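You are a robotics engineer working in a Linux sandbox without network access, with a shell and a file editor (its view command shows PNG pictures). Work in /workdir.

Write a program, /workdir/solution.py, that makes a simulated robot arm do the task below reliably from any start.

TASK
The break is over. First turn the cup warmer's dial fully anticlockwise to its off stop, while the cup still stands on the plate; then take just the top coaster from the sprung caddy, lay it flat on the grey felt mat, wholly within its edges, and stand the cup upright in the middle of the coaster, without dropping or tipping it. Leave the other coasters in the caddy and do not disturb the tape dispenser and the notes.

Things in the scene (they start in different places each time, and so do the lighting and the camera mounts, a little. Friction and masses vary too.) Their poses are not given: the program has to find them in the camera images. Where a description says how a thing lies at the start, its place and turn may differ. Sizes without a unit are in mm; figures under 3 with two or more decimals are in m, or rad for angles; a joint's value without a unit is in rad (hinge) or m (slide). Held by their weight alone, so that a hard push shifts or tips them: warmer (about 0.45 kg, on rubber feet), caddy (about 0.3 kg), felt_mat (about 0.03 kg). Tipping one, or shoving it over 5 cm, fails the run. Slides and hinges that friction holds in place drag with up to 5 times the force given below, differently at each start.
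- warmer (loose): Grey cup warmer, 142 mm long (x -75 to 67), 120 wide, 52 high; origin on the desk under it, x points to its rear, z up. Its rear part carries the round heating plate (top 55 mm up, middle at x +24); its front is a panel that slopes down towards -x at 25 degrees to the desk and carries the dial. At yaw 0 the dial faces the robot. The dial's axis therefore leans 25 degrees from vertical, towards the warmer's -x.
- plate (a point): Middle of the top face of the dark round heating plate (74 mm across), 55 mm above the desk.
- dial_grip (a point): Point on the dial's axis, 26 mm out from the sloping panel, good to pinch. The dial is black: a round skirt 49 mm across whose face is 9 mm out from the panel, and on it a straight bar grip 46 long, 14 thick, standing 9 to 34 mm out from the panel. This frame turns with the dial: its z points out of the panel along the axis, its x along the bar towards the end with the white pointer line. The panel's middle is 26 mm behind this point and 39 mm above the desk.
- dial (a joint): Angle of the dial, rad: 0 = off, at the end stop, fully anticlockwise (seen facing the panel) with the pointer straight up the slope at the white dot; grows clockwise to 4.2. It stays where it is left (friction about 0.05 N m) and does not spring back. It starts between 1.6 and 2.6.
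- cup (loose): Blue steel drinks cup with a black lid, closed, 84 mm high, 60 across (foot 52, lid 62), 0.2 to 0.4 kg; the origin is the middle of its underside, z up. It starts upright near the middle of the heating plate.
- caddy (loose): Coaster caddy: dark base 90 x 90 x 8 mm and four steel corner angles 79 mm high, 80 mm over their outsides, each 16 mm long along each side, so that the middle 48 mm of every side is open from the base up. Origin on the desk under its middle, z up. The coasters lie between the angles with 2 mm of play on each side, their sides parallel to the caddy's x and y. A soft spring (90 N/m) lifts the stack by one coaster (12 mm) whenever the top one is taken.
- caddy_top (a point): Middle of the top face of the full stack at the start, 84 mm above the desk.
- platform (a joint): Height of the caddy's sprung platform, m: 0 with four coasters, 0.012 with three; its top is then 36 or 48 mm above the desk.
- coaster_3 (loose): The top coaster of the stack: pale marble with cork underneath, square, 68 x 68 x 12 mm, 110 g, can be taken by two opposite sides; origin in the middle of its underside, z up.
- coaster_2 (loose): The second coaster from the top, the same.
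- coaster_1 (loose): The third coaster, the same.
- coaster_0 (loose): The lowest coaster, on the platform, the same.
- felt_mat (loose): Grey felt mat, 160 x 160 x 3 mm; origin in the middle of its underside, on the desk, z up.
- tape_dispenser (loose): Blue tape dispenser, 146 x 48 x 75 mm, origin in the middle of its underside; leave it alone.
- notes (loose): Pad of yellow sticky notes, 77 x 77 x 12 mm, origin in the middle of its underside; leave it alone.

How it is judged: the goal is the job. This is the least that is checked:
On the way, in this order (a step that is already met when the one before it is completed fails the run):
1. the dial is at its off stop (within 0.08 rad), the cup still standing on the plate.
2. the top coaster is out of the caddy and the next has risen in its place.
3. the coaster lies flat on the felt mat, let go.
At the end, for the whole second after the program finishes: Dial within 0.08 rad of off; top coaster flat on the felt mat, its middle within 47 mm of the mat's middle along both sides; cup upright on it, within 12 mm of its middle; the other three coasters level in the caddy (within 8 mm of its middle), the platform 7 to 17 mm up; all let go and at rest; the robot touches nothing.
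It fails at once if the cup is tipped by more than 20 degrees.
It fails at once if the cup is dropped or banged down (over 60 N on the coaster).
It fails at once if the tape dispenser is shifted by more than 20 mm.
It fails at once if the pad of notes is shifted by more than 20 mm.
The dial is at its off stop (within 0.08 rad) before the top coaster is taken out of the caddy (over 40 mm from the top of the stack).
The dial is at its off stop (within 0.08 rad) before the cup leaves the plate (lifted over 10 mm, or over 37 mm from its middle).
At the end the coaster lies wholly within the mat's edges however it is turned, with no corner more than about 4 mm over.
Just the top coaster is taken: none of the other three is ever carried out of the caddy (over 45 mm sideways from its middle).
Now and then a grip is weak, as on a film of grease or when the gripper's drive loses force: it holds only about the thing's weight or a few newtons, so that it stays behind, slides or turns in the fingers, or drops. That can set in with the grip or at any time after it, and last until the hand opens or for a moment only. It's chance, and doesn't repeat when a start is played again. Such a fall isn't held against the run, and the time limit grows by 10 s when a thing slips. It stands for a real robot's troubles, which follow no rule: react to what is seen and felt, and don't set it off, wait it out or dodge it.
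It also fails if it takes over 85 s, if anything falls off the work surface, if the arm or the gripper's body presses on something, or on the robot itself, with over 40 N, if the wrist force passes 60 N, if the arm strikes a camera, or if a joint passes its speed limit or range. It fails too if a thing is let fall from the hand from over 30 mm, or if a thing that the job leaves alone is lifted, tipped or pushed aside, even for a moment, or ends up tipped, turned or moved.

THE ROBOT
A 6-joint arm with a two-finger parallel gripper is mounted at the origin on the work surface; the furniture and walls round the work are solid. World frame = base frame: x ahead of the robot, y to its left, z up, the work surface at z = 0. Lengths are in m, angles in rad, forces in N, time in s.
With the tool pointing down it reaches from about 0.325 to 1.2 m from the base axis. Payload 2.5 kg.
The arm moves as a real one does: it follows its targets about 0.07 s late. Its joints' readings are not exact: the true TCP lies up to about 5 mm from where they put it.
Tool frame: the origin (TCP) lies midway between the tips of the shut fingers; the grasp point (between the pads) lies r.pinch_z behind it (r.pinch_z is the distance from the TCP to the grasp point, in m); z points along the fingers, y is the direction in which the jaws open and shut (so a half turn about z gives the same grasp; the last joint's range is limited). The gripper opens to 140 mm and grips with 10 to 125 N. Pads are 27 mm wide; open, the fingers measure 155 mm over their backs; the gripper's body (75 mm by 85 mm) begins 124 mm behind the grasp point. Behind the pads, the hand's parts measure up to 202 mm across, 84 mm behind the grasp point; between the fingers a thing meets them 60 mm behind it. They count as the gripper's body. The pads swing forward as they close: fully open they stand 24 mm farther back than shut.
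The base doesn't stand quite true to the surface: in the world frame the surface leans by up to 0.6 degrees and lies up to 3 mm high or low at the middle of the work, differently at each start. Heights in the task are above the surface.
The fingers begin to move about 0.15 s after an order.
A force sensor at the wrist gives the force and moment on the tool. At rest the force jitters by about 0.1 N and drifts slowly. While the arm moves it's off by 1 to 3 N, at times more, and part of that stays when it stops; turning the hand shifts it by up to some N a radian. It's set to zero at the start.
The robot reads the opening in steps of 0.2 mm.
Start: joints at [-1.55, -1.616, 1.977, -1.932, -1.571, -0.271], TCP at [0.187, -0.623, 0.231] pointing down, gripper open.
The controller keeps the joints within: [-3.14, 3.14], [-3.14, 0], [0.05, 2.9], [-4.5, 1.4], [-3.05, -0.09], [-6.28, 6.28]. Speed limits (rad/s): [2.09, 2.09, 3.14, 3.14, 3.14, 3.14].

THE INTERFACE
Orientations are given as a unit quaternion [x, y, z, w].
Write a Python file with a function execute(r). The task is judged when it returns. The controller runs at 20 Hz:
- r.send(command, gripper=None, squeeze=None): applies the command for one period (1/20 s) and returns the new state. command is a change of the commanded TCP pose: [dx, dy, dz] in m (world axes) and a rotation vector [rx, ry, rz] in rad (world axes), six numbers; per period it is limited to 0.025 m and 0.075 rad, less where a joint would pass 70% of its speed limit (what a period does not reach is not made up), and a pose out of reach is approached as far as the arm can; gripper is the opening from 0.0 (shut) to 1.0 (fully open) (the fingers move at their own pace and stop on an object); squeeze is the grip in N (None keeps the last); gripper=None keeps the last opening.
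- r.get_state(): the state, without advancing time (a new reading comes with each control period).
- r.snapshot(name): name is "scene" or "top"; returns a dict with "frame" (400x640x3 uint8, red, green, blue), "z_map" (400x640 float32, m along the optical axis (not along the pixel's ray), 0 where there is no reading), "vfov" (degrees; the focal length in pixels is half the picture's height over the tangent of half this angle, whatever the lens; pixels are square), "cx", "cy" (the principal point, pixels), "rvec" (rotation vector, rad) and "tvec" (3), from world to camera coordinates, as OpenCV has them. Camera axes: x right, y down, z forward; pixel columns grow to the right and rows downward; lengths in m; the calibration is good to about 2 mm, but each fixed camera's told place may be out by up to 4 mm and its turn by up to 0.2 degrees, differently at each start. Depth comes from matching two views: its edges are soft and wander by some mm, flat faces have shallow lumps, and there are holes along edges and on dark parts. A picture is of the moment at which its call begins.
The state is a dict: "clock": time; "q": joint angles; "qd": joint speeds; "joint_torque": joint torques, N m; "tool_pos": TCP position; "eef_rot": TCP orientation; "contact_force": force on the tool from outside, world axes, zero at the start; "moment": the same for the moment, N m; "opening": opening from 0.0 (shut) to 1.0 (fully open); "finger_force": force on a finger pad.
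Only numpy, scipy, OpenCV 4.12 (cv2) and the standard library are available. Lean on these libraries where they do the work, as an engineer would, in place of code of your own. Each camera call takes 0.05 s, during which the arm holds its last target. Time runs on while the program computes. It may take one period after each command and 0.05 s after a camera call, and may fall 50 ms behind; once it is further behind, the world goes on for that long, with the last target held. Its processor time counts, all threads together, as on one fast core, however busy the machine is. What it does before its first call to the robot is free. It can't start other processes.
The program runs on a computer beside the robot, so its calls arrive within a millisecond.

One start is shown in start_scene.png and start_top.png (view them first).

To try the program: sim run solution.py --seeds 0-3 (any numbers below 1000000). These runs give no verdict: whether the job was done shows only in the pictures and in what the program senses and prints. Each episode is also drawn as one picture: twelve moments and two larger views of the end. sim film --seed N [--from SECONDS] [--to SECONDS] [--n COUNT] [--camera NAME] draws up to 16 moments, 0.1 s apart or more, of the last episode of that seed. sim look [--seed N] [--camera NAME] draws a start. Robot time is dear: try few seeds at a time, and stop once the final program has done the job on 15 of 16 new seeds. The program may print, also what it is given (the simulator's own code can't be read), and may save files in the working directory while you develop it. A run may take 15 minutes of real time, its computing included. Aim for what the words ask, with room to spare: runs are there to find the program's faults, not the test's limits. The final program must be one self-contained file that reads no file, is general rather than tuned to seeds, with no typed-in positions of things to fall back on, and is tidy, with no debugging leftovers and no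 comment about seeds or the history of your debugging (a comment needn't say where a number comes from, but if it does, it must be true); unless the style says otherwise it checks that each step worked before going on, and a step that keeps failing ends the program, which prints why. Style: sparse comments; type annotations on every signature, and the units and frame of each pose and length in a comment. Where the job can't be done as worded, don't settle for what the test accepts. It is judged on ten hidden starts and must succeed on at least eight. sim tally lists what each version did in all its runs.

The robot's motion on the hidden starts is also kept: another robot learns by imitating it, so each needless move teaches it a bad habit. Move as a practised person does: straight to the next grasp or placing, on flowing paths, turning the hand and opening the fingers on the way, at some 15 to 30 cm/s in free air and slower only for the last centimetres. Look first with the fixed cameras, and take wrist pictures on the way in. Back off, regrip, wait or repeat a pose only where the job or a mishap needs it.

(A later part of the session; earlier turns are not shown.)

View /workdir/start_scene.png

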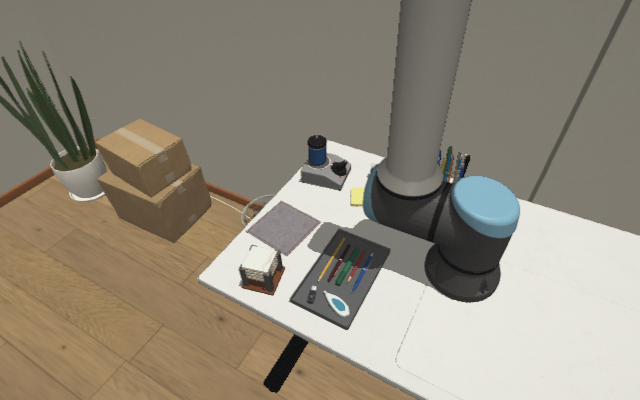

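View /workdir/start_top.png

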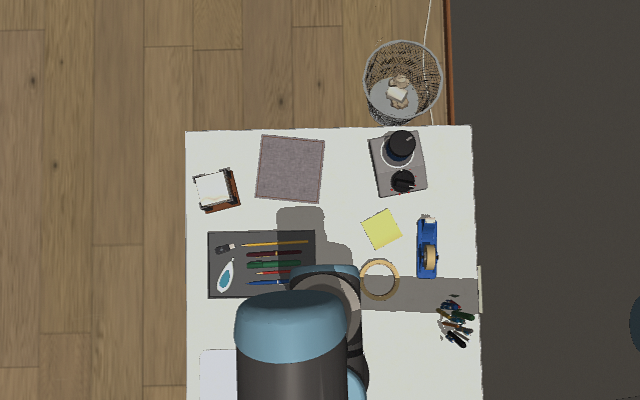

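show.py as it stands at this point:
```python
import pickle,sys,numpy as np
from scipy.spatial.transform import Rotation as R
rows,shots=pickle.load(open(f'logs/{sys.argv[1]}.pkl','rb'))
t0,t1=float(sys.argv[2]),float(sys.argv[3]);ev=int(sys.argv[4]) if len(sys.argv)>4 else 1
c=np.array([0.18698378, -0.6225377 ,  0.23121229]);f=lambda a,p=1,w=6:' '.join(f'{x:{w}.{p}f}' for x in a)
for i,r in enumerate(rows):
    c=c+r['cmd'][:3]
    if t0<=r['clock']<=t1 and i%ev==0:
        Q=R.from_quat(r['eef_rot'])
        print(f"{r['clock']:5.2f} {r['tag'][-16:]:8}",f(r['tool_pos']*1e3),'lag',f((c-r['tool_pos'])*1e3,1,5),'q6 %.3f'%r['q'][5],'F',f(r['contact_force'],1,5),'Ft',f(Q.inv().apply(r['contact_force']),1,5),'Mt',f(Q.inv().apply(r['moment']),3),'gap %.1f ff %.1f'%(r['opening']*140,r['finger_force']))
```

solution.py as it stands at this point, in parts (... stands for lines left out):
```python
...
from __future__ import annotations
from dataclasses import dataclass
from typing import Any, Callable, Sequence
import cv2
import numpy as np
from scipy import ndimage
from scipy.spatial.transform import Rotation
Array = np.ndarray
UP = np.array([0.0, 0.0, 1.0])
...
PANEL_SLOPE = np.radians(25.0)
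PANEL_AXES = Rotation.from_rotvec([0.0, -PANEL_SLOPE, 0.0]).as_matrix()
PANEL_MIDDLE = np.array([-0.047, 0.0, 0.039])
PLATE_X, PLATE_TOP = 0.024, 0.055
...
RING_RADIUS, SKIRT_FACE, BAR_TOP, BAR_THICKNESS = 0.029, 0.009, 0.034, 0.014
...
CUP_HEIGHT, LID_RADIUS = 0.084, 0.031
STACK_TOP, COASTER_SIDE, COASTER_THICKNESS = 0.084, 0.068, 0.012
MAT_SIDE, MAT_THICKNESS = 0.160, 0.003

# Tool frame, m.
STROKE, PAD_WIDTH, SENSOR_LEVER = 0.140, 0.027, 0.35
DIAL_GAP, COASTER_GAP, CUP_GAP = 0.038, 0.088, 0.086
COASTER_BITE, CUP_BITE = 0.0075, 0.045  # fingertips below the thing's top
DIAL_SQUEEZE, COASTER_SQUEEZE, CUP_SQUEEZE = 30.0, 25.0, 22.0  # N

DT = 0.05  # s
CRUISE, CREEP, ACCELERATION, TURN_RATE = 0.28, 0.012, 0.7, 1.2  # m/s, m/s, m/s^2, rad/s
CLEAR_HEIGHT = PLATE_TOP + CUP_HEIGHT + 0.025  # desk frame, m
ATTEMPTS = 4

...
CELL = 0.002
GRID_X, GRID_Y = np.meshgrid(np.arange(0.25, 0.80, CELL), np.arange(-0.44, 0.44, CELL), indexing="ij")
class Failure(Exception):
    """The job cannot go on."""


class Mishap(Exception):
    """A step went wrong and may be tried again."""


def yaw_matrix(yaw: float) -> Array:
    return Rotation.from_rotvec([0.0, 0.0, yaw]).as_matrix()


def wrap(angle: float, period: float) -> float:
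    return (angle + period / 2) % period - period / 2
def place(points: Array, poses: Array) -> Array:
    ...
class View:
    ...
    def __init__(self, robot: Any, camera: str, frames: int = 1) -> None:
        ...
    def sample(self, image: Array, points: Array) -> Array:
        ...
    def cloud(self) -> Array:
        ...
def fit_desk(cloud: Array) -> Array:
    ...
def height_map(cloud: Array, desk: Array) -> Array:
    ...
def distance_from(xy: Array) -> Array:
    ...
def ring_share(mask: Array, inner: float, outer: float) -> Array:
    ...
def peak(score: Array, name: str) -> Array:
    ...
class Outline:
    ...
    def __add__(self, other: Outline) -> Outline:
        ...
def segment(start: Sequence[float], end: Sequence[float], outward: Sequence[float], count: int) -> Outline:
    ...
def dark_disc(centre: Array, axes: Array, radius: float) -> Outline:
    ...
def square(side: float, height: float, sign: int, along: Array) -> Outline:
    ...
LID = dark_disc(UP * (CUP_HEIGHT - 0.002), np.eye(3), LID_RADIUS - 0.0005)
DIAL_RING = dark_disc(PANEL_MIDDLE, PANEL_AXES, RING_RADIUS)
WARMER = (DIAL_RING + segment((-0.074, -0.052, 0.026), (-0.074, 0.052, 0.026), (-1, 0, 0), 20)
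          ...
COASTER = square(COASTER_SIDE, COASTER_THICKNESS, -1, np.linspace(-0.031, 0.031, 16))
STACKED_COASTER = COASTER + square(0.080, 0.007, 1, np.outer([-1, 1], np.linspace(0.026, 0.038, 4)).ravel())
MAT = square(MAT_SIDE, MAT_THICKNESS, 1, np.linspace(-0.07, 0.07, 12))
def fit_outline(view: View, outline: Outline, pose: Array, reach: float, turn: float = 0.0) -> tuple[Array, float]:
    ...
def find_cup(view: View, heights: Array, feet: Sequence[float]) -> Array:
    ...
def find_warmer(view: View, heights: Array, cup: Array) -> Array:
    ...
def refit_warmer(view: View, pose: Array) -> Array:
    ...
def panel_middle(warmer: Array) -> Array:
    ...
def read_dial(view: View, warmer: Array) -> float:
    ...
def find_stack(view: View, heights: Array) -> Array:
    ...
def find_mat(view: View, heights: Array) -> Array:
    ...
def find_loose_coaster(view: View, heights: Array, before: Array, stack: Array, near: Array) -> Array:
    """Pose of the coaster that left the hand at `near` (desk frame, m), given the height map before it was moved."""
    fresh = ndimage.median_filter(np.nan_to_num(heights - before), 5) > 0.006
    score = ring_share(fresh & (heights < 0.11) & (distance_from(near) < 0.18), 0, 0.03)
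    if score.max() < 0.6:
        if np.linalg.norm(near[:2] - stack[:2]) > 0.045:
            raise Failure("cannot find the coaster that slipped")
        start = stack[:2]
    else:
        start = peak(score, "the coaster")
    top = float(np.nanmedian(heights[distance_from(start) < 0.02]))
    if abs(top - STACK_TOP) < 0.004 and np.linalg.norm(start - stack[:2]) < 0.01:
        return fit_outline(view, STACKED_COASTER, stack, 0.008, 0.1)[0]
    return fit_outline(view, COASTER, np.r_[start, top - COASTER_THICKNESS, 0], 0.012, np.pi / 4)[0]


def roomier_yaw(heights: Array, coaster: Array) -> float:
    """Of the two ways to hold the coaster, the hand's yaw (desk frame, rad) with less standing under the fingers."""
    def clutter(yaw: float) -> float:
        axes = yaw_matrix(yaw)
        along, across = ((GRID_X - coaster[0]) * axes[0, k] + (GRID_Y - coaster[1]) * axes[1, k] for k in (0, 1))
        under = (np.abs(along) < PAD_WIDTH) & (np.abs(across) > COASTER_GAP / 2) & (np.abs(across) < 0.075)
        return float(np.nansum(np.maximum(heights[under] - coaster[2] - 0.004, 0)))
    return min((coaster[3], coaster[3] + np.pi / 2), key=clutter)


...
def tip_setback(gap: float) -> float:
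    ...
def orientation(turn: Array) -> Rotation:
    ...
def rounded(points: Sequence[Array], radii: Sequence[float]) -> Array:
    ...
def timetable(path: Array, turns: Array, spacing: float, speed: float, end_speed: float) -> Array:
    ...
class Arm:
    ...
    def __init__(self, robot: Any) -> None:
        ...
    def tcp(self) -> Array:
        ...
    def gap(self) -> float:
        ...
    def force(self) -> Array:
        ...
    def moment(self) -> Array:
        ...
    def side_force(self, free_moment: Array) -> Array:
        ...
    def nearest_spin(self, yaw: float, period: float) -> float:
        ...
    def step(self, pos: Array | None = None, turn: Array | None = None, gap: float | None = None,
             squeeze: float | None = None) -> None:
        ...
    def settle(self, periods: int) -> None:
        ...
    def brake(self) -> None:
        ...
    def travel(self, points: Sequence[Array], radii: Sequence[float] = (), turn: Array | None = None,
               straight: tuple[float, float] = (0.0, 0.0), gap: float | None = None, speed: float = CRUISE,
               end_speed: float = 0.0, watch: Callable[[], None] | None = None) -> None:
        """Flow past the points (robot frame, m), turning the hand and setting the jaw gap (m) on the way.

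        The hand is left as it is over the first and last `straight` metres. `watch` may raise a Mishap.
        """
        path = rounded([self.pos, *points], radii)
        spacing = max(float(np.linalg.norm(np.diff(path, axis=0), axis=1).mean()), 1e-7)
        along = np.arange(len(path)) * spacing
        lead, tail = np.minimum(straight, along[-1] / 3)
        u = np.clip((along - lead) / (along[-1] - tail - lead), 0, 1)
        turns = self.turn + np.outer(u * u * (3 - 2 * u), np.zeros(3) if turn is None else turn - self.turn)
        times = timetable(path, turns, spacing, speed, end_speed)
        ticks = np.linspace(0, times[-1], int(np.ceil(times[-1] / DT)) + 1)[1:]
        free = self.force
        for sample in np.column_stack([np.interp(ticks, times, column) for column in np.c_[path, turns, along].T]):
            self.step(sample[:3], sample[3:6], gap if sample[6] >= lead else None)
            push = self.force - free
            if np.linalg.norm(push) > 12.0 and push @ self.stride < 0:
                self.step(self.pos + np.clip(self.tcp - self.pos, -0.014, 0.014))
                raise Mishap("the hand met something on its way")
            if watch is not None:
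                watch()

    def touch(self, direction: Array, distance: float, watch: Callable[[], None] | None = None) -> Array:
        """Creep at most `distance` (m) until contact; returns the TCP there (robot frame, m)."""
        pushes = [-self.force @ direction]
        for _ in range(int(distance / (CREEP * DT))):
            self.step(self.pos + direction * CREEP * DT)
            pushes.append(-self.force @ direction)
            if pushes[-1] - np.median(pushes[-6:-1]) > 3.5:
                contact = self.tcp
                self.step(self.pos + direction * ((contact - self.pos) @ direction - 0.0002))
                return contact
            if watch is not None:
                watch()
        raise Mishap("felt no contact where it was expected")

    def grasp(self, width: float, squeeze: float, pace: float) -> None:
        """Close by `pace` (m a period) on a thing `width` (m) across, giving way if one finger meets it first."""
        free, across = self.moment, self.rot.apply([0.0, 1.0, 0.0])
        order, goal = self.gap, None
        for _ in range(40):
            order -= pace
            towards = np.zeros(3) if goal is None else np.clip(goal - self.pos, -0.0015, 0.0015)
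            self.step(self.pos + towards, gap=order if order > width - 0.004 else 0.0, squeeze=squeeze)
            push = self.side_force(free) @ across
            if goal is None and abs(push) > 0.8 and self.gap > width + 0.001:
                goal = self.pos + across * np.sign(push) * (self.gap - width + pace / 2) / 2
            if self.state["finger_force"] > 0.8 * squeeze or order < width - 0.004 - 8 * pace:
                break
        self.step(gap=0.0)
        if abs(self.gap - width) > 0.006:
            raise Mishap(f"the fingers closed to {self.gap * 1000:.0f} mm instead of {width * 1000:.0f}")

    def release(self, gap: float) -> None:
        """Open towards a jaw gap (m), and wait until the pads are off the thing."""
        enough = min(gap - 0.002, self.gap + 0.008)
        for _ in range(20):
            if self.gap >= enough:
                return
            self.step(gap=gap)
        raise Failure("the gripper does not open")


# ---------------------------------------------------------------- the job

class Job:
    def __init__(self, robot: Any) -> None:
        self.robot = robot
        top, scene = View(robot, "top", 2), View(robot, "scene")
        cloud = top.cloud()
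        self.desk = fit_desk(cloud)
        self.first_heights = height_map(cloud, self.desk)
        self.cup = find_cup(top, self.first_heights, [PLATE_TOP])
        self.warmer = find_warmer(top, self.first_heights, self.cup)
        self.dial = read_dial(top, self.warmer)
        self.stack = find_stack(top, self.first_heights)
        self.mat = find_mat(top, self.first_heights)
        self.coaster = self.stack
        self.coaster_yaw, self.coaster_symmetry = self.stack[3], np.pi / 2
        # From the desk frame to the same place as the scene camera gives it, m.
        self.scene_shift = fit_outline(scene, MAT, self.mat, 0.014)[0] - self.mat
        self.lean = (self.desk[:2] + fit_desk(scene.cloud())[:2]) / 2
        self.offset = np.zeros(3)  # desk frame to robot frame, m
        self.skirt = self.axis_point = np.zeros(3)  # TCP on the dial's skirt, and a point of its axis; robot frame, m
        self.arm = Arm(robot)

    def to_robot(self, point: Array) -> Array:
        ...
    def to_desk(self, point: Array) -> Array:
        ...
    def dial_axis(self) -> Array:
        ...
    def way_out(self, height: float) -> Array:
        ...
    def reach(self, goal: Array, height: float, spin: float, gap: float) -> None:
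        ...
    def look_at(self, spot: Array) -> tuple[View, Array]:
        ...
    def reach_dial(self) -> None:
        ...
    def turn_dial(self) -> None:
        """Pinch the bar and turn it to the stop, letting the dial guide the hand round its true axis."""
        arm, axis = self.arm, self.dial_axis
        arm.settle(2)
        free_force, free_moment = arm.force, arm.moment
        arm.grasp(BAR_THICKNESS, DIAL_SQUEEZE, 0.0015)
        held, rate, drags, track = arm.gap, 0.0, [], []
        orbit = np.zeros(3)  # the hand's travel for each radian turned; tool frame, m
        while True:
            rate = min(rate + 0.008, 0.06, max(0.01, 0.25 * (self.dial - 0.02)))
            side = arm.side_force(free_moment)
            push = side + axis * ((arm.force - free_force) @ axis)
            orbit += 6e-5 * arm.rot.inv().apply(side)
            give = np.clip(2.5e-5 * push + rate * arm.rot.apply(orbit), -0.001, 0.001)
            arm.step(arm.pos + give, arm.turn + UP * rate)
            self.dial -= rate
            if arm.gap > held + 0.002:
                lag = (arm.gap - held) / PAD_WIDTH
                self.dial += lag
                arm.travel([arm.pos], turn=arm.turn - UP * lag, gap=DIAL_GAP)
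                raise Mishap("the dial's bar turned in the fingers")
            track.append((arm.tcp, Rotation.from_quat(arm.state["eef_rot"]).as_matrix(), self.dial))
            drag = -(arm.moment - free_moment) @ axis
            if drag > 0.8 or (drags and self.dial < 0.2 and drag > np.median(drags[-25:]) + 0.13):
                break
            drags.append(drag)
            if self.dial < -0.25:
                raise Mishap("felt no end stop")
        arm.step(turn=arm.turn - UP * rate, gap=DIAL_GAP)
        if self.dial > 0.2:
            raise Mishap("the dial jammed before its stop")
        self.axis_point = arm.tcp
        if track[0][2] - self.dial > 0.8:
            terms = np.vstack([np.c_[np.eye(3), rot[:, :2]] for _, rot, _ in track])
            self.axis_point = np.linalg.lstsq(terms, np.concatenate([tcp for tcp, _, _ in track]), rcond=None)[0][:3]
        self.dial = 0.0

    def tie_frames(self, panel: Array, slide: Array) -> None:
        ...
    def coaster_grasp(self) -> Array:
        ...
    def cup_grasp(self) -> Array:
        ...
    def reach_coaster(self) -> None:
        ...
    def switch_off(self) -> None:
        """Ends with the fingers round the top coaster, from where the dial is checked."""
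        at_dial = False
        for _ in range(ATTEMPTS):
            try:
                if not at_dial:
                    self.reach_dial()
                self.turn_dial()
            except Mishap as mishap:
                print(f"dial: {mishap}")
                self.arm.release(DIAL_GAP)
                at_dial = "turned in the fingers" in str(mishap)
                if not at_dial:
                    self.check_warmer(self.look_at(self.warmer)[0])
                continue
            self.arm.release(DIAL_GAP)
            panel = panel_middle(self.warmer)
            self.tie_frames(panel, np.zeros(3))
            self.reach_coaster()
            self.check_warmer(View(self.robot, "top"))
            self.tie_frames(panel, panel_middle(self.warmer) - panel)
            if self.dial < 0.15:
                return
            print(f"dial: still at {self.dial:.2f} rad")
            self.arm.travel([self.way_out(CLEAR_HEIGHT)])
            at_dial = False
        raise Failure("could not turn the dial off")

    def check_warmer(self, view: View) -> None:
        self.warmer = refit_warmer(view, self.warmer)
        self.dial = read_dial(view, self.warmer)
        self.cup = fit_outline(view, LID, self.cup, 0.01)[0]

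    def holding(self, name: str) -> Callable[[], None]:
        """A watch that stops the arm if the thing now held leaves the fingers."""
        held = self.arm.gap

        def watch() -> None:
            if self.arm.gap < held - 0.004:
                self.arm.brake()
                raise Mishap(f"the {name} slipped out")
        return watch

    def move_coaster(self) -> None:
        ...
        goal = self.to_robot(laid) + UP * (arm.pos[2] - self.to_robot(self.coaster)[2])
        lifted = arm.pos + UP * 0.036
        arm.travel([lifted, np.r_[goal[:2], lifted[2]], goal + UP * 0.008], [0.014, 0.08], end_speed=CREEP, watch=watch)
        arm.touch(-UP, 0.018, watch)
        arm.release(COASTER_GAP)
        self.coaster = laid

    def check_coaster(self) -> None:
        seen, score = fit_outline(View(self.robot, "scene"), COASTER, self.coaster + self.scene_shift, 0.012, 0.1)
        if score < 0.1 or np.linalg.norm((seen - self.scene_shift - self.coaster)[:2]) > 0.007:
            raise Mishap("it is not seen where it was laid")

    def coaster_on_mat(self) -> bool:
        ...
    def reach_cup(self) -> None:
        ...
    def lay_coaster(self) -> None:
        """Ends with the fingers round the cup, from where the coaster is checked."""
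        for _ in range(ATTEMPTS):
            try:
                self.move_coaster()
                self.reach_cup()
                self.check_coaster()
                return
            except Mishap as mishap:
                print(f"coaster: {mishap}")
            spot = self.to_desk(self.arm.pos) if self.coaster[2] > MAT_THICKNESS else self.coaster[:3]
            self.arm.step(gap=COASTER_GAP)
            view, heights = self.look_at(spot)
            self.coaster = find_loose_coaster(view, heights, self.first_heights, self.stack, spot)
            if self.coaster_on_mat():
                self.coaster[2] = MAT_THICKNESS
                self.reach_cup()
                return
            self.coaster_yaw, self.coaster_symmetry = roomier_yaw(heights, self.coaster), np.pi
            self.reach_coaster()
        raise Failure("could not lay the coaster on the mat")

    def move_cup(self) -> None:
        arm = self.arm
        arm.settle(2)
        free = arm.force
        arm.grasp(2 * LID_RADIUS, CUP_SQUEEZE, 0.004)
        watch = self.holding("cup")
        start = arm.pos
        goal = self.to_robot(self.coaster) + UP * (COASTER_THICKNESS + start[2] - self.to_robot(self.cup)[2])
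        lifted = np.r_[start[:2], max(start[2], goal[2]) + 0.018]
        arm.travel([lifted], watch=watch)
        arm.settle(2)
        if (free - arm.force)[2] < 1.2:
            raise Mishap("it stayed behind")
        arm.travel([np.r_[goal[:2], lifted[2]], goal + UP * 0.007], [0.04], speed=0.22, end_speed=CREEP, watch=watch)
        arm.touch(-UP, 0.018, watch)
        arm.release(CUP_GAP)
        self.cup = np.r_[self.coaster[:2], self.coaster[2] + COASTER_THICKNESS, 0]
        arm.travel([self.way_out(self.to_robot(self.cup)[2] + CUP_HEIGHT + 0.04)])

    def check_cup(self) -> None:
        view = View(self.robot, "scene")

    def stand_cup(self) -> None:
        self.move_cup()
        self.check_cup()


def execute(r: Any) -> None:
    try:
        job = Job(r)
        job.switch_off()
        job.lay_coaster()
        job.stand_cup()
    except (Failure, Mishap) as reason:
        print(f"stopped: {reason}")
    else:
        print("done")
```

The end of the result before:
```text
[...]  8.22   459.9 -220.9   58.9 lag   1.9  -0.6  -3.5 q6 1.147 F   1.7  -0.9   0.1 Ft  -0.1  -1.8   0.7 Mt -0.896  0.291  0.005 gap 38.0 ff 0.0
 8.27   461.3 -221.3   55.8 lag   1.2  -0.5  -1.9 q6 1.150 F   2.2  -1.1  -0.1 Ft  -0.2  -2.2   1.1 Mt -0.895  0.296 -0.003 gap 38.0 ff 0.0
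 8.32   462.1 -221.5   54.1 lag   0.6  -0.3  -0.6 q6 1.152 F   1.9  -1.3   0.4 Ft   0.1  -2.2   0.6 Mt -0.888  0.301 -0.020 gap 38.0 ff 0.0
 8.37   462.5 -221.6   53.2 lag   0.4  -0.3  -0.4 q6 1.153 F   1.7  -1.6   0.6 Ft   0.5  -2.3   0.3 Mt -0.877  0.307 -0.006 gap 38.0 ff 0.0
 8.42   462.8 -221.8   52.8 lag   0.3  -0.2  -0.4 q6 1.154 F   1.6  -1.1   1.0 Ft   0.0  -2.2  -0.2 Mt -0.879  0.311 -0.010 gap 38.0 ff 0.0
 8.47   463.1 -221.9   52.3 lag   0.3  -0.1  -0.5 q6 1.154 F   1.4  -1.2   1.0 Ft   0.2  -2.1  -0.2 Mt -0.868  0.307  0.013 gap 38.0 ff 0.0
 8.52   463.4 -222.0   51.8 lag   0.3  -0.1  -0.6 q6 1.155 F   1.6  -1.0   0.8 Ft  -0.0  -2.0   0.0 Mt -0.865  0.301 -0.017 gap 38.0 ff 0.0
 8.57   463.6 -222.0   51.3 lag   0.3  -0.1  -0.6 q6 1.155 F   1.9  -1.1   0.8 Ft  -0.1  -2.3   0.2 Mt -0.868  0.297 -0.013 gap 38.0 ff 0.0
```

```bash
cd /workdir; python3 - <<'E'
s=open('solution.py').read()
def rep(a,b):
    global s
    assert s.count(a)==1,a
    s=s.replace(a,b)
rep('''        free = self.force
        for sample''','''        for sample''')
rep('''            push = self.force - free
            if np.linalg.norm(push) > 12.0 and push @ self.stride < 0:''','''            if self.force @ self.stride < -14.0 * np.linalg.norm(self.stride):''')
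rep('''def yaw_matrix''','''class WeakGrip(Mishap):
    """The grip did not hold, and the thing is still where it was."""


def yaw_matrix''')
rep("30.0, 25.0, 22.0","30.0, 25.0, 15.0")
rep("np.median(pushes[-6:-1]) > 3.5:","np.median(pushes[-6:-1]) > (2.5 if len(pushes) > 5 else 5.0):")
rep('''        if abs(self.gap - width) > 0.006:
            raise Mishap(f"the fingers closed to {self.gap * 1000:.0f} mm instead of {width * 1000:.0f}")
''','''        if abs(self.gap - width) > 0.006:
            raise Mishap(f"the fingers closed to {self.gap * 1000:.0f} mm instead of {width * 1000:.0f}")
        if self.state["finger_force"] < 0.5 * squeeze:
            raise WeakGrip("the fingers do not press")
''')
rep('''        enough = min(gap - 0.002, self.gap + 0.008)
        for _ in range(20):
            if self.gap >= enough:
                return
            self.step(gap=gap)
        raise Failure("the gripper does not open")
''','''        for _ in range(20):
            self.step(gap=gap)
            if self.gap > gap - 0.012:
                return
        raise Failure("the gripper does not open")

    def put_down(self, width: float, gap: float) -> None:
        """Open to a jaw gap (m); a thing `width` (m) across that is still held is first lowered until it rests."""
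        if abs(self.gap - width) < 0.004:
            self.settle(2)
            self.touch(-UP, 0.12)
        self.release(gap)
''')
rep('raise Mishap("the dial\'s bar turned','raise WeakGrip("the bar turned')
rep('"turned in the fingers" in str(mishap)','isinstance(mishap, WeakGrip)')
a=s.index("    fresh = ndimage");b=s.index("def roomier_yaw")
s=s[:a]+'''    rise = np.clip(np.nan_to_num(heights - before) / 0.01, -0.5, 1.0)
    score = ring_share(rise * (heights < 0.11) * (distance_from(near) < 0.18), 0, 0.03)
    if score.max() > 0.5:
        xy = peak(score, "the coaster")
    elif np.linalg.norm(near[:2] - stack[:2]) < 0.04:
        xy = stack[:2]
    else:
        raise Failure("cannot find the coaster that slipped")
    foot = float(np.nanmedian(heights[distance_from(xy) < 0.02])) - COASTER_THICKNESS
    if abs(foot - stack[2]) < 0.003 and np.linalg.norm(xy - stack[:2]) < 0.01:
        return fit_outline(view, STACKED_COASTER, stack, 0.008, 0.1)[0]
    if foot < 0.008:
        foot = float(np.clip(foot, 0.0, MAT_THICKNESS))
    return fit_outline(view, COASTER, np.r_[xy, foot, 0], 0.014, np.pi / 4)[0]


def cup_stands_at(view: View, cup: Array) -> bool:
    """Whether a band across the cup's side, at this pose, shows blue evenly about its axis."""
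    facing = np.r_[(-view.rot.T @ view.shift - cup[:3])[:2], 0]
    facing /= np.linalg.norm(facing)
    across, up = np.meshgrid(np.linspace(-0.05, 0.05, 51), np.linspace(0.02, 0.045, 6))
    band = cup[:3] + 0.02 * facing + across[..., None] * np.cross(UP, facing) + up[..., None] * UP
    red, _, blue = view.sample(view.colour, band).transpose(2, 0, 1)
    side = blue > 1.25 * red
    return bool(side.mean() > 0.4 and abs(across[side].mean()) < 0.009)


'''+s[b:]
a=s.index("    def holding(");b=s.index("    def check_coaster")
s=s[:a]+'''    def holding(self) -> Callable[[], None]:
        """A watch that stops the arm if the thing now held leaves the fingers."""
        held, taken = self.arm.gap, self.arm.tcp

        def watch() -> None:
            if self.arm.gap < held - 0.004:
                stayed = np.linalg.norm(self.arm.tcp - taken) < 0.02
                self.arm.brake()
                raise WeakGrip("it stayed behind") if stayed else Mishap("it slipped out")
        return watch

    def move_coaster(self) -> None:
        arm = self.arm
        if np.linalg.norm(self.coaster_grasp() - arm.pos) > 0.0015:
            arm.travel([self.coaster_grasp()])
        arm.settle(1)
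        arm.grasp(COASTER_SIDE, COASTER_SQUEEZE, 0.004)
        watch = self.holding()
        laid = np.r_[self.mat[:2], MAT_THICKNESS, arm.turn[2]]
        goal = self.to_robot(laid) + UP * (arm.pos[2] - self.to_robot(self.coaster)[2])
        lifted = arm.pos + UP * 0.036
        arm.travel([lifted, np.r_[goal[:2], lifted[2]], goal + UP * 0.008], [0.014, 0.08], end_speed=CREEP, watch=watch)
        arm.touch(-UP, 0.018, watch)
        arm.release(COASTER_GAP)
        self.coaster = laid

'''+s[b:]
rep('''            except Mishap as mishap:
                print(f"coaster: {mishap}")
            spot = self.to_desk(self.arm.pos) if self.coaster[2] > MAT_THICKNESS else self.coaster[:3]
            self.arm.step(gap=COASTER_GAP)
''','''            except WeakGrip as mishap:
                print(f"coaster: {mishap}")
                self.arm.release(COASTER_GAP)
                continue
            except Mishap as mishap:
                print(f"coaster: {mishap}")
            spot = self.coaster[:3] if self.coaster_on_mat() else self.to_desk(self.arm.pos)
            self.arm.put_down(COASTER_SIDE, COASTER_GAP)
''')
rep('''        arm.settle(2)
        free = arm.force''','''        if np.linalg.norm(self.cup_grasp() - arm.pos) > 0.0015:
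            arm.travel([self.cup_grasp()])
            arm.settle(2)
        arm.settle(1)
        free = arm.force''')
rep('self.holding("cup")','self.holding()')
rep('raise Mishap("it stayed behind")','raise WeakGrip("it stayed behind")')
a=s.index("    def check_cup");b=s.index("def execute")
s=s[:a]+'''    def stand_cup(self) -> None:
        for _ in range(ATTEMPTS):
            try:
                self.move_cup()
                if cup_stands_at(View(self.robot, "scene"), self.cup + self.scene_shift):
                    return
                print("cup: it is not seen where it was stood")
            except WeakGrip as mishap:
                print(f"cup: {mishap}")
                self.arm.release(CUP_GAP)
                continue
            except Mishap as mishap:
                print(f"cup: {mishap}")
                self.arm.put_down(2 * LID_RADIUS, CUP_GAP)
            view, heights = self.look_at(self.to_desk(self.arm.pos))
            on_coaster = self.coaster[2] + COASTER_THICKNESS
            self.cup = find_cup(view, heights, [MAT_THICKNESS / 2, on_coaster, PLATE_TOP])
            if self.cup[2] == on_coaster and np.linalg.norm((self.cup - self.coaster)[:2]) < 0.006:
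                return
            self.reach_cup()
        raise Failure("could not stand the cup on the coaster")


'''+s[b:]
open('solution.py','w').write(s)
E
cat >> wrap.py <<'E'
_spy(Arm, 'grasp', lambda a: print('  grasp t=%.1f gap %.1f ff %.1f' % (a.state['clock'], a.gap*1e3, a.state['finger_force'])))
_t = Arm.touch
def _touch(a, d, dist, watch=None):
    p0 = a.pos; p = _t(a, d, dist, watch); print('  touch after %.1f mm' % ((p - p0) @ d * 1e3)); return p
Arm.touch = _touch
E
cat solution.py wrap.py > dev.py; sim run dev.py --seeds 0; python3 show.py 3 3.6 8.2 | cut -c1-6,23-
```

```text
seed 0: ran (21.4 s, 0.2 s of it while the program computed)
  peaks (forces smoothed over 0.04 s; joint_speed as a share of its limit): {'wrist_N': 15.82, 'joint_speed': 0.48}
  printed:
    warmer [ 515.6 -234.3    0.  -243.9] dial 1.90 scene_shift [-8.7 -0.3  0.   0. ]
      touch after 5.8 mm
      grasp t=4.9 gap 12.6 ff 29.6
    offset [0.7 0.9 5.7]
    warmer [ 515.8 -234.3    0.  -237.6] dial -0.03
    offset [0.5 1.2 5.6]
      grasp t=10.7 gap 65.9 ff 25.3
      touch after 7.1 mm
      grasp t=16.0 gap 61.7 ff 14.9
      touch after 8.5 mm
    done
    log 3
seed 0 drawn, picture: /workdir/pics/film_16_0.png
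1 run
 3.60   464.3 -221.6   49.4 lag  -0.7   0.2   1.3 q6 1.173 F   1.5  -1.0  -0.1 Ft   0.1  -1.6   0.8 Mt -0.903  0.321 -0.019 gap 38.0 ff 0.0
 3.65   463.7 -221.4   50.4 lag  -0.7   0.2   1.6 q6 1.172 F   1.5  -1.2   0.3 Ft   0.2  -1.9   0.5 Mt -0.887  0.333 -0.003 gap 38.0 ff 0.0
 3.70   463.2 -221.2   51.6 lag  -0.4   0.1   0.9 q6 1.171 F   1.5  -1.2   1.2 Ft   0.1  -2.3  -0.3 Mt -0.879  0.321 -0.014 gap 38.0 ff 0.0
 3.75   463.0 -221.2   52.4 lag  -0.1   0.0   0.2 q6 1.170 F   1.6  -1.1   0.8 Ft  -0.0  -2.1   0.0 Mt -0.888  0.315 -0.016 gap 38.0 ff 0.0
 3.80   462.9 -221.2   52.6 lag  -0.1   0.1  -0.1 q6 1.170 F   1.7  -1.2   0.8 Ft   0.0  -2.3   0.1 Mt -0.886  0.316 -0.017 gap 38.0 ff 0.0
 3.85 -221.2   52.6 lag  -0.0   0.0  -0.1 q6 1.170 F   1.7  -1.2   0.7 Ft   0.0  -2.2   0.2 Mt -0.866  0.333 -0.009 gap 38.0 ff 0.0
 3.90 -221.2   52.6 lag  -0.0   0.0  -0.0 q6 1.170 F   1.8  -1.4   0.5 Ft   0.2  -2.3   0.4 Mt -0.899  0.328 -0.016 gap 38.0 ff 0.0
 3.95 -221.2   52.5 lag  -0.0   0.0  -0.0 q6 1.170 F   1.7  -1.2   0.6 Ft  -0.0  -2.2   0.3 Mt -0.871  0.334 -0.006 gap 38.0 ff 0.0
 4.00 -221.2   52.5 lag  -0.0   0.0  -0.0 q6 1.170 F   1.5  -1.1   0.6 Ft   0.0  -2.0   0.2 Mt -0.873  0.328 -0.005 gap 36.5 ff 0.0
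 4.05 -221.2   52.5 lag  -0.0   0.0  -0.0 q6 1.170 F   1.7  -1.3   0.6 Ft   0.1  -2.2   0.3 Mt -0.866  0.328 -0.006 gap 34.9 ff 0.0
 4.10 -221.2   52.5 lag  -0.0   0.0  -0.0 q6 1.170 F   1.6  -1.3   0.7 Ft   0.1  -2.2   0.2 Mt -0.870  0.313 -0.015 gap 33.4 ff 0.0
 4.15 -221.2   52.5 lag  -0.0   0.0  -0.0 q6 1.170 F   1.5  -1.0   0.8 Ft  -0.0  -2.0   0.0 Mt -0.879  0.333 -0.018 gap 32.1 ff 0.0
 4.20 -221.2   52.5 lag  -0.0   0.0  -0.0 q6 1.170 F   1.7  -1.1   0.8 Ft  -0.0  -2.1   0.1 Mt -0.903  0.328 -0.008 gap 30.6 ff 0.0
 4.25 -221.2   52.5 lag  -0.0   0.0  -0.0 q6 1.170 F   1.7  -1.1   0.7 Ft  -0.1  -2.2   0.1 Mt -0.885  0.326 -0.005 gap 29.1 ff 0.0
 4.30 -221.2   52.5 lag   0.0   0.0   0.0 q6 1.170 F   1.7  -1.2   0.8 Ft  -0.0  -2.2   0.1 Mt -0.891  0.321 -0.001 gap 27.6 ff 0.0
 4.35 -221.2   52.5 lag  -0.0   0.0  -0.0 q6 1.170 F   1.7  -1.3   0.8 Ft   0.1  -2.3   0.1 Mt -0.885  0.311 -0.010 gap 26.0 ff 0.0
 4.40 -221.2   52.5 lag  -0.0   0.0  -0.0 q6 1.170 F   1.6  -1.1   0.9 Ft  -0.0  -2.1  -0.1 Mt -0.880  0.320 -0.006 gap 24.5 ff 0.0
 4.45 -221.2   52.5 lag  -0.0   0.0  -0.0 q6 1.170 F   1.7  -1.1   0.7 Ft  -0.1  -2.2   0.2 Mt -0.878  0.316 -0.003 gap 23.0 ff 0.0
 4.50 -221.2   52.5 lag  -0.0   0.0  -0.0 q6 1.170 F   1.8  -1.2   0.8 Ft  -0.1  -2.3   0.2 Mt -0.885  0.314 -0.006 gap 21.5 ff 0.0
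 4.55 -221.2   52.5 lag  -0.0  -0.0  -0.0 q6 1.170 F   1.8  -1.1   0.8 Ft  -0.1  -2.2   0.1 Mt -0.879  0.320 -0.004 gap 20.0 ff 0.0
 4.60 -221.2   52.6 lag  -0.1   0.1  -0.1 q6 1.170 F   3.3  -1.8   0.8 Ft  -0.3  -3.8   0.8 Mt -0.372  0.278  0.029 gap 18.5 ff 0.7
 4.65 -221.5   52.9 lag   1.1  -1.1   0.7 q6 1.170 F   2.2  -0.7   1.4 Ft  -0.7  -2.6  -0.2 Mt -0.632  0.132 -0.017 gap 17.0 ff 0.5
 4.70 -222.2   53.4 lag   0.7  -0.3   0.2 q6 1.172 F   1.8  -1.7   1.1 Ft   0.4  -2.7  -0.1 Mt -0.814  0.337  0.003 gap 15.5 ff 0.0
 4.75 -222.5   53.5 lag   0.3  -0.0   0.1 q6 1.173 F  -1.1  -1.2   1.2 Ft   1.4  -0.3  -1.4 Mt -1.767  0.705  0.059 gap 14.1 ff 3.7
 4.80 -222.6   53.6 lag   0.1   0.1  -0.0 q6 1.173 F  -1.9  -0.4   3.6 Ft   0.8  -0.2  -4.0 Mt -1.657  0.609  0.118 gap 13.1 ff 18.3
 4.85 -222.6   53.6 lag   0.0   0.1  -0.1 q6 1.173 F  -2.3  -0.1   5.0 Ft   0.6  -0.3  -5.4 Mt -1.625  0.476  0.088 gap 12.6 ff 29.6
 4.90 -222.6   53.6 lag   0.0   0.1  -0.1 q6 1.173 F  -2.0   0.3   5.1 Ft   0.1  -0.4  -5.5 Mt -1.567  0.355  0.079 gap 12.6 ff 29.6
 4.95   464.8 -222.6   53.6 lag  -0.1   0.1   0.0 q6 1.172 F  -0.8  -0.2   3.9 Ft   0.0  -1.0  -3.8 Mt -1.350  0.359  0.116 gap 12.6 ff 29.5
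 5.00   464.7 -222.6   53.7 lag  -0.1   0.1   0.1 q6 1.165 F   3.2  -2.9  -1.0 Ft   1.0  -3.5   2.6 Mt -0.511  0.620  0.138 gap 12.6 ff 29.1
 5.05   464.6 -222.6   53.7 lag   0.0   0.0  -0.0 q6 1.150 F   2.9  -2.9  -1.4 Ft   1.2  -3.1   2.7 Mt -0.562  0.626  0.135 gap 12.6 ff 29.1
 5.10   464.7 -222.6   53.7 lag   0.0   0.0  -0.1 q6 1.128 F   2.2  -2.3  -1.1 Ft   1.1  -2.4   2.2 Mt -0.547  0.529  0.128 gap 12.6 ff 29.2
 5.15   464.7 -222.6   53.7 lag   0.0   0.0  -0.1 q6 1.098 F   0.5  -1.6   0.9 Ft   1.1  -1.5  -0.4 Mt -0.745  0.282  0.151 gap 12.6 ff 29.5
 5.20   464.8 -222.7   53.7 lag  -0.1   0.1  -0.1 q6 1.059 F   1.0  -1.2   2.4 Ft   0.4  -2.4  -1.6 Mt -0.801  0.047  0.126 gap 12.6 ff 29.6
 5.25   464.8 -222.7   53.8 lag  -0.1   0.1  -0.1 q6 1.013 F   2.3  -2.1   2.3 Ft   0.8  -3.6  -0.9 Mt -0.499 -0.013  0.149 gap 12.6 ff 29.5
 5.30   464.9 -222.7   53.8 lag  -0.1   0.1  -0.1 q6 0.959 F   4.4  -2.0  -0.4 Ft   0.4  -4.3   2.3 Mt -0.152  0.097  0.145 gap 12.6 ff 29.2
 5.35   464.9 -222.7   53.9 lag  -0.1   0.1  -0.2 q6 0.901 F   4.0  -1.4   1.0 Ft   0.1  -4.3   0.9 Mt -0.092  0.044  0.129 gap 12.6 ff 29.3
 5.40   465.0 -222.7   53.9 lag  -0.1   0.0  -0.2 q6 0.841 F   3.3  -0.0   0.1 Ft  -0.8  -3.0   1.3 Mt  0.030 -0.246  0.151 gap 12.6 ff 29.3
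 5.45   465.1 -222.8   53.9 lag  -0.1   0.1  -0.2 q6 0.781 F   3.1   0.0   2.3 Ft  -0.6  -3.7  -0.8 Mt  0.051 -0.437  0.142 gap 12.6 ff 29.5
 5.50   465.2 -222.8   54.0 lag  -0.1   0.1  -0.2 q6 0.722 F   2.2   0.0   2.7 Ft  -0.2  -3.1  -1.5 Mt  0.035 -0.566  0.138 gap 12.6 ff 29.5
 5.55   465.3 -222.8   54.0 lag  -0.1   0.1  -0.2 q6 0.662 F   3.4   0.6   2.8 Ft  -0.6  -4.2  -1.2 Mt  0.156 -0.481  0.132 gap 12.6 ff 29.4
 5.60   465.4 -222.7   54.1 lag  -0.1   0.1  -0.1 q6 0.602 F   3.3  -0.4   0.8 Ft   0.4  -3.3   0.6 Mt  0.086 -0.224  0.145 gap 12.6 ff 29.3
 5.65   465.5 -222.7   54.2 lag  -0.1   0.1  -0.2 q6 0.543 F   2.9  -0.6   0.6 Ft   0.8  -2.8   0.7 Mt  0.054 -0.124  0.147 gap 12.6 ff 29.3
 5.70   465.6 -222.7   54.2 lag  -0.0   0.1  -0.2 q6 0.483 F   2.8  -0.7   0.8 Ft   1.1  -2.8   0.5 Mt -0.022 -0.188  0.142 gap 12.6 ff 29.3
 5.75   465.8 -222.7   54.3 lag  -0.0   0.1  -0.1 q6 0.423 F   1.9  -0.6   1.5 Ft   1.1  -2.2  -0.5 Mt -0.164 -0.360  0.137 gap 12.6 ff 29.4
 5.80   465.9 -222.7   54.3 lag  -0.0   0.1  -0.1 q6 0.364 F   1.1   0.2   2.1 Ft   0.4  -1.8  -1.4 Mt -0.299 -0.496  0.144 gap 12.6 ff 29.6
 5.85   466.0 -222.7   54.4 lag  -0.0   0.2  -0.1 q6 0.304 F   0.6  -0.1   1.3 Ft   0.5  -1.0  -0.9 Mt -0.353 -0.498  0.144 gap 12.6 ff 29.5
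 5.90   466.1 -222.6   54.4 lag   0.0   0.2  -0.1 q6 0.244 F   0.8  -1.3   1.0 Ft   1.7  -0.6  -0.5 Mt -0.386 -0.365  0.136 gap 12.6 ff 29.4
 5.95   466.2 -222.5   54.5 lag   0.0   0.1  -0.0 q6 0.185 F   2.0  -0.8  -0.1 Ft   1.4  -1.3   1.0 Mt -0.403 -0.280  0.137 gap 12.6 ff 29.3
 6.00   466.3 -222.5   54.5 lag   0.1   0.1  -0.1 q6 0.125 F   1.6  -0.2  -0.1 Ft   0.8  -1.1   0.8 Mt -0.436 -0.341  0.141 gap 12.6 ff 29.3
 6.05   466.4 -222.4   54.5 lag   0.1   0.1  -0.1 q6 0.066 F  -0.4  -0.2   0.4 Ft   0.1   0.3  -0.5 Mt -0.486 -0.611  0.159 gap 12.6 ff 29.4
 6.10   466.5 -222.4   54.6 lag   0.1   0.1  -0.0 q6 0.006 F  -1.3   0.9   1.7 Ft  -0.8   0.0  -2.2 Mt -0.495 -0.861  0.131 gap 12.6 ff 29.6
 6.15   466.6 -222.3   54.6 lag   0.1   0.1   0.0 q6 -0.054 F  -2.0   0.4   1.3 Ft  -1.0   0.9  -2.1 Mt -0.487 -0.907  0.131 gap 12.6 ff 29.5
 6.20   466.7 -222.2   54.7 lag   0.0   0.1   0.1 q6 -0.113 F  -0.8  -0.7  -0.5 Ft  -0.2   1.2   0.2 Mt -0.465 -0.678  0.138 gap 12.6 ff 29.3
 6.25   466.8 -222.1   54.7 lag   0.1   0.1   0.0 q6 -0.173 F  -0.7  -1.4  -2.0 Ft  -0.2   1.9   1.6 Mt -0.452 -0.596  0.134 gap 12.6 ff 29.2
 6.30   466.8 -222.0   54.7 lag   0.1   0.1   0.0 q6 -0.232 F  -1.3  -2.0  -1.9 Ft  -0.3   2.7   1.4 Mt -0.466 -0.643  0.143 gap 12.6 ff 29.2
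 6.35   466.9 -221.9   54.7 lag   0.1   0.1   0.0 q6 -0.292 F  -2.2  -0.8  -0.2 Ft  -1.1   2.0  -0.7 Mt -0.432 -0.930  0.134 gap 12.6 ff 29.4
 6.40   467.0 -221.8   54.7 lag   0.1   0.1   0.0 q6 -0.352 F  -3.4  -0.1  -0.1 Ft  -2.5   1.9  -1.3 Mt -0.345 -1.210  0.141 gap 12.6 ff 29.6
 6.45   467.1 -221.7   54.8 lag   0.1   0.1   0.1 q6 -0.411 F  -3.3   0.1   0.0 Ft  -2.6   1.6  -1.4 Mt -0.277 -1.249  0.148 gap 12.6 ff 29.5
 6.50   467.1 -221.6   54.8 lag   0.0   0.1   0.1 q6 -0.470 F  -3.4  -1.0  -1.3 Ft  -2.7   2.5  -0.1 Mt -0.260 -1.069  0.125 gap 12.6 ff 29.4
 6.55   467.2 -221.5   54.8 lag   0.0   0.1   0.0 q6 -0.524 F  -2.3  -2.2  -2.5 Ft  -2.0   3.2   1.5 Mt -0.264 -0.895  0.123 gap 12.6 ff 29.2
 6.60   467.2 -221.4   54.8 lag   0.1   0.0   0.0 q6 -0.568 F  -1.8  -1.9  -2.4 Ft  -1.8   2.6   1.6 Mt -0.224 -0.876  0.120 gap 12.6 ff 29.2
 6.65   467.2 -221.3   54.8 lag   0.0   0.0  -0.0 q6 -0.601 F  -1.8  -1.3  -1.5 Ft  -1.7   1.9   0.8 Mt -0.097 -0.990  0.116 gap 12.6 ff 29.3
 6.70   467.3 -221.3   54.8 lag   0.0   0.0  -0.0 q6 -0.626 F  -2.4  -0.6   0.2 Ft  -1.8   1.3  -1.2 Mt  0.059 -1.159  0.102 gap 12.6 ff 29.5
 6.75   467.3 -221.2   54.8 lag  -0.0   0.0   0.0 q6 -0.645 F  -3.4  -0.5   0.5 Ft  -2.5   1.5  -1.8 Mt  0.156 -1.179  0.103 gap 12.6 ff 29.6
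 6.80   467.3 -221.2   54.8 lag  -0.0   0.0   0.0 q6 -0.659 F  -2.9  -1.0  -0.7 Ft  -2.5   1.8  -0.5 Mt  0.051 -1.045  0.119 gap 12.6 ff 29.5
 6.85   467.3 -221.1   54.9 lag  -0.0   0.0   0.0 q6 -0.670 F  -1.0  -1.7  -2.0 Ft  -1.2   2.0   1.5 Mt -0.065 -0.809  0.106 gap 12.6 ff 29.3
 6.90   467.3 -221.1   54.9 lag   0.0  -0.0   0.0 q6 -0.681 F  -1.8  -1.7  -1.6 Ft  -1.8   2.2   0.8 Mt -0.055 -0.830  0.111 gap 12.6 ff 29.3
 6.95   467.3 -221.1   54.8 lag   0.0  -0.0  -0.0 q6 -0.691 F  -2.3  -1.3  -1.3 Ft  -2.2   1.9   0.4 Mt -0.031 -0.955  0.114 gap 12.6 ff 29.3
 7.00   467.3 -221.1   54.8 lag   0.0   0.0   0.0 q6 -0.701 F  -2.9  -0.9  -0.7 Ft  -2.6   1.6  -0.4 Mt  0.057 -1.067  0.099 gap 12.6 ff 29.4
 7.05   467.3 -221.1   54.8 lag  -0.0   0.0   0.0 q6 -0.710 F  -2.9  -1.4  -0.4 Ft  -2.4   2.1  -0.7 Mt  0.092 -1.087  0.113 gap 12.6 ff 29.4
 7.10   467.3 -221.0   54.8 lag  -0.0   0.0   0.0 q6 -0.720 F  -2.6  -1.0  -0.8 Ft  -2.4   1.6  -0.2 Mt  0.063 -1.019  0.116 gap 12.6 ff 29.4
 7.15   467.3 -221.0   54.8 lag  -0.0   0.0   0.0 q6 -0.730 F  -1.9  -1.4  -1.5 Ft  -2.0   1.8   0.8 Mt -0.030 -0.904  0.109 gap 12.6 ff 29.3
 7.20   467.3 -221.0   54.9 lag   0.0   0.0  -0.0 q6 -0.740 F  -2.2  -1.6  -1.3 Ft  -2.2   2.0   0.4 Mt -0.071 -0.924  0.311 gap 12.6 ff 29.6
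 7.25   467.3 -221.0   54.9 lag  -0.0   0.1  -0.1 q6 -0.747 F  -1.4  -1.8  -1.1 Ft  -1.3   2.0   0.6 Mt -0.050 -0.604  0.333 gap 12.6 ff 29.8
 7.30   467.3 -221.0   54.9 lag  -0.1   0.1  -0.1 q6 -0.744 F  -1.3  -2.0  -1.7 Ft  -1.5   2.2   1.2 Mt -0.076 -0.700  0.239 gap 12.6 ff 29.4
 7.35   467.3 -221.0   54.9 lag  -0.1   0.1  -0.1 q6 -0.743 F  -1.1  -1.9  -1.6 Ft  -1.3   2.1   1.2 Mt -0.083 -0.668  0.171 gap 12.6 ff 29.3
 7.40   467.3 -221.0   54.9 lag  -0.0   0.0  -0.0 q6 -0.742 F  -2.2  -1.0  -1.0 Ft  -2.2   1.5   0.1 Mt -0.024 -1.077 -0.001 gap 22.5 ff 0.0
 7.45   467.3 -221.0   54.8 lag   0.0   0.0   0.0 q6 -0.742 F  -2.1  -1.1  -0.9 Ft  -2.0   1.5   0.1 Mt -0.018 -1.074 -0.016 gap 34.9 ff 0.0
 7.50 7.1 -221.0   55.0 lag  -0.4   0.1   1.1 q6 -0.743 F  -2.0  -1.1  -1.5 Ft  -2.2   1.5   0.7 Mt -0.025 -1.097 -0.002 gap 38.0 ff 0.0
 7.55 6.7 -220.8   55.8 lag  -0.8   0.2   2.2 q6 -0.744 F  -1.7  -0.8  -1.6 Ft  -2.0   1.1   0.8 Mt -0.007 -1.088 -0.016 gap 38.0 ff 0.0
 7.60 5.8 -220.5   57.7 lag  -1.7   0.4   4.1 q6 -0.745 F  -1.8  -0.9  -2.3 Ft  -2.4   1.2   1.5 Mt -0.024 -1.083 -0.012 gap 38.0 ff 0.0
 7.65 4.2 -220.1   61.1 lag  -2.5   0.5   6.2 q6 -0.749 F  -2.4  -1.3  -2.2 Ft  -2.8   1.8   1.2 Mt -0.026 -1.105 -0.015 gap 38.0 ff 0.0
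 7.70 1.9 -219.5   66.0 lag  -3.4   0.7   8.1 q6 -0.754 F  -2.0  -0.6  -2.6 Ft  -2.8   1.0   1.6 Mt -0.030 -1.084 -0.027 gap 38.0 ff 0.0
 7.75 8.9 -218.8   72.6 lag  -4.2   0.9  10.0 q6 -0.761 F  -2.6  -0.8  -1.8 Ft  -2.9   1.4   0.6 Mt -0.008 -1.089 -0.021 gap 38.0 ff 0.0
 7.80 5.2 -217.8   80.8 lag  -5.1   1.2  11.9 q6 -0.770 F  -1.5  -0.4  -1.9 Ft  -2.1   0.7   1.1 Mt -0.014 -1.109 -0.022 gap 38.0 ff 0.0
 7.85 0.9 -216.6   90.5 lag  -5.8   2.2  13.7 q6 -0.780 F  -1.4  -1.1  -1.8 Ft  -1.7   1.4   1.1 Mt -0.084 -1.109 -0.012 gap 38.0 ff 0.0
 7.90 6.1 -214.6  101.7 lag  -6.0   3.9  14.9 q6 -0.790 F  -2.4  -0.6  -1.0 Ft  -2.4   1.1  -0.0 Mt -0.126 -1.113 -0.024 gap 38.0 ff 0.0
 7.95 1.2 -211.3  113.7 lag  -5.6   6.0  14.7 q6 -0.799 F  -3.2  -1.5  -0.5 Ft  -2.8   2.2  -0.7 Mt -0.180 -1.116 -0.019 gap 47.9 ff 0.0
 8.00 6.8 -206.3  125.7 lag  -4.8   8.2  13.5 q6 -0.804 F  -3.8  -2.4  -0.5 Ft  -3.1   3.1  -0.9 Mt -0.187 -1.094 -0.026 gap 60.3 ff 0.0
 8.05 3.1 -199.6  136.9 lag  -3.5  10.2  11.4 q6 -0.804 F  -3.6  -1.4  -0.8 Ft  -3.2   2.1  -0.6 Mt -0.183 -1.062 -0.014 gap 72.9 ff 0.0
 8.10 0.4 -191.4  146.5 lag  -2.2  12.2   9.3 q6 -0.797 F  -3.2  -1.8   0.9 Ft  -2.1   2.5  -1.9 Mt -0.175 -1.055 -0.013 gap 85.3 ff 0.0
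 8.15 8.9 -181.4  154.4 lag  -0.9  14.3   7.4 q6 -0.784 F  -4.4  -2.9  -0.1 Ft  -3.4   3.7  -1.3 Mt -0.200 -1.049 -0.028 gap 87.9 ff 0.0
 8.20 8.4 -169.9  160.7 lag   0.4  15.8   5.2 q6 -0.763 F  -4.3  -1.1   0.5 Ft  -3.5   2.0  -2.0 Mt -0.145 -1.025 -0.018 gap 88.0 ff 0.0
```

```bash
cd /workdir; python3 - <<'E'
s=open('solution.py').read()
def rep(a,b):
    global s
    assert s.count(a)==1,a
    s=s.replace(a,b)
rep("6e-5","4e-5");rep("2.5e-5","1.8e-5")
rep("held, rate, drags, track = arm.gap, 0.0, [], []","held, rate, track = arm.gap, 0.0, []")
rep("(drags and self.dial < 0.2 and drag > np.median(drags[-25:]) + 0.13)","(self.dial < 0.2 and drag > np.median(self.drags[-25:]) + 0.13)")
rep("            drags.append","            self.drags.append")
rep("        self.arm = Arm(robot)","        self.drags = [0.25]  # torque that the dial took to turn, N m\n        self.arm = Arm(robot)")
open('solution.py','w').write(s)
E
cat solution.py wrap.py > dev.py; sim run dev.py --seeds 4-5;  sim run dev.py --seeds 8; sim run dev.py --seeds 11
```

```text
seed 4: stopped at 13.47 s: the force at the wrist passed 60 N (13.47 s, 0.19 s of it while the program computed)
  peaks (forces smoothed over 0.04 s; joint_speed as a share of its limit): {'wrist_N': 60.75, 'joint_speed': 0.61}
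  printed:
    warmer [ 475.8 -167.7    0.  -215.1] dial 2.34 scene_shift [4.8 0.  0.  0. ]
      touch after 9.5 mm
      grasp t=5.3 gap 12.6 ff 29.5
    offset [ 5.7 -0.2  4.1]
    warmer [ 473.6 -166.4    0.  -196.4] dial -0.04
    offset [ 7.7 -0.4  5. ]
      grasp t=11.6 gap 65.9 ff 25.3
    log 4
seed 5: ran (22.71 s, 0.21 s of it while the program computed)
  peaks (forces smoothed over 0.04 s; joint_speed as a share of its limit): {'wrist_N': 13.65, 'joint_speed': 0.54}
  printed:
    warmer [ 514.4  129.9    0.  -109.5] dial 2.33 scene_shift [4.8 2.8 0.  0. ]
      touch after 11.8 mm
      grasp t=6.7 gap 12.9 ff 29.2
    offset [ 2.7  2.6 -0. ]
    warmer [514.4 131.1   0.  -97. ] dial 0.03
    offset [2.8 2.  0. ]
      grasp t=12.7 gap 66.2 ff 25.3
      touch after 7.6 mm
      grasp t=17.9 gap 61.7 ff 14.8
      touch after 7.3 mm
    done
    log 5
seed 4 drawn, picture: /workdir/pics/film_18_4.png
seed 5 drawn, picture: /workdir/pics/film_18_5.png
2 run
seed 8: ran (21.84 s, 0.19 s of it while the program computed)
  peaks (forces smoothed over 0.04 s; joint_speed as a share of its limit): {'wrist_N': 12.23, 'joint_speed': 0.61}
  printed:
    warmer [476.7 144.3   0.  149.1] dial 2.33 scene_shift [4.5 0.5 0.  0. ]
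      touch after 10.7 mm
      grasp t=6.4 gap 12.6 ff 29.7
    offset [1.5 3.  1. ]
    warmer [475.7 145.1   0.  155.4] dial 0.01
    offset [2.3 2.6 1.4]
      grasp t=12.1 gap 66.2 ff 25.2
      touch after 7.7 mm
      grasp t=17.0 gap 61.5 ff 14.8
      touch after 7.3 mm
    done
    log 6
seed 8 drawn, picture: /workdir/pics/film_19_8.png
1 run
seed 11: ran (24.11 s, 0.21 s of it while the program computed)
  peaks (forces smoothed over 0.04 s; joint_speed as a share of its limit): {'wrist_N': 14.65, 'joint_speed': 0.51}
  printed:
    warmer [ 479.   254.9    0.  -233.6] dial 1.74 scene_shift [1.5 6.  0.  0. ]
      touch after 14.3 mm
      grasp t=7.4 gap 12.8 ff 29.1
    offset [ 6.8  2.  -1. ]
    warmer [ 477.   255.2    0.  -189.8] dial -0.02
    offset [ 8.9  4.1 -0.2]
      grasp t=13.7 gap 66.0 ff 25.3
      touch after 7.1 mm
      grasp t=19.2 gap 61.5 ff 14.8
      touch after 7.7 mm
    done
    log 7
seed 11 drawn, picture: /workdir/pics/film_20_11.png
1 run
```

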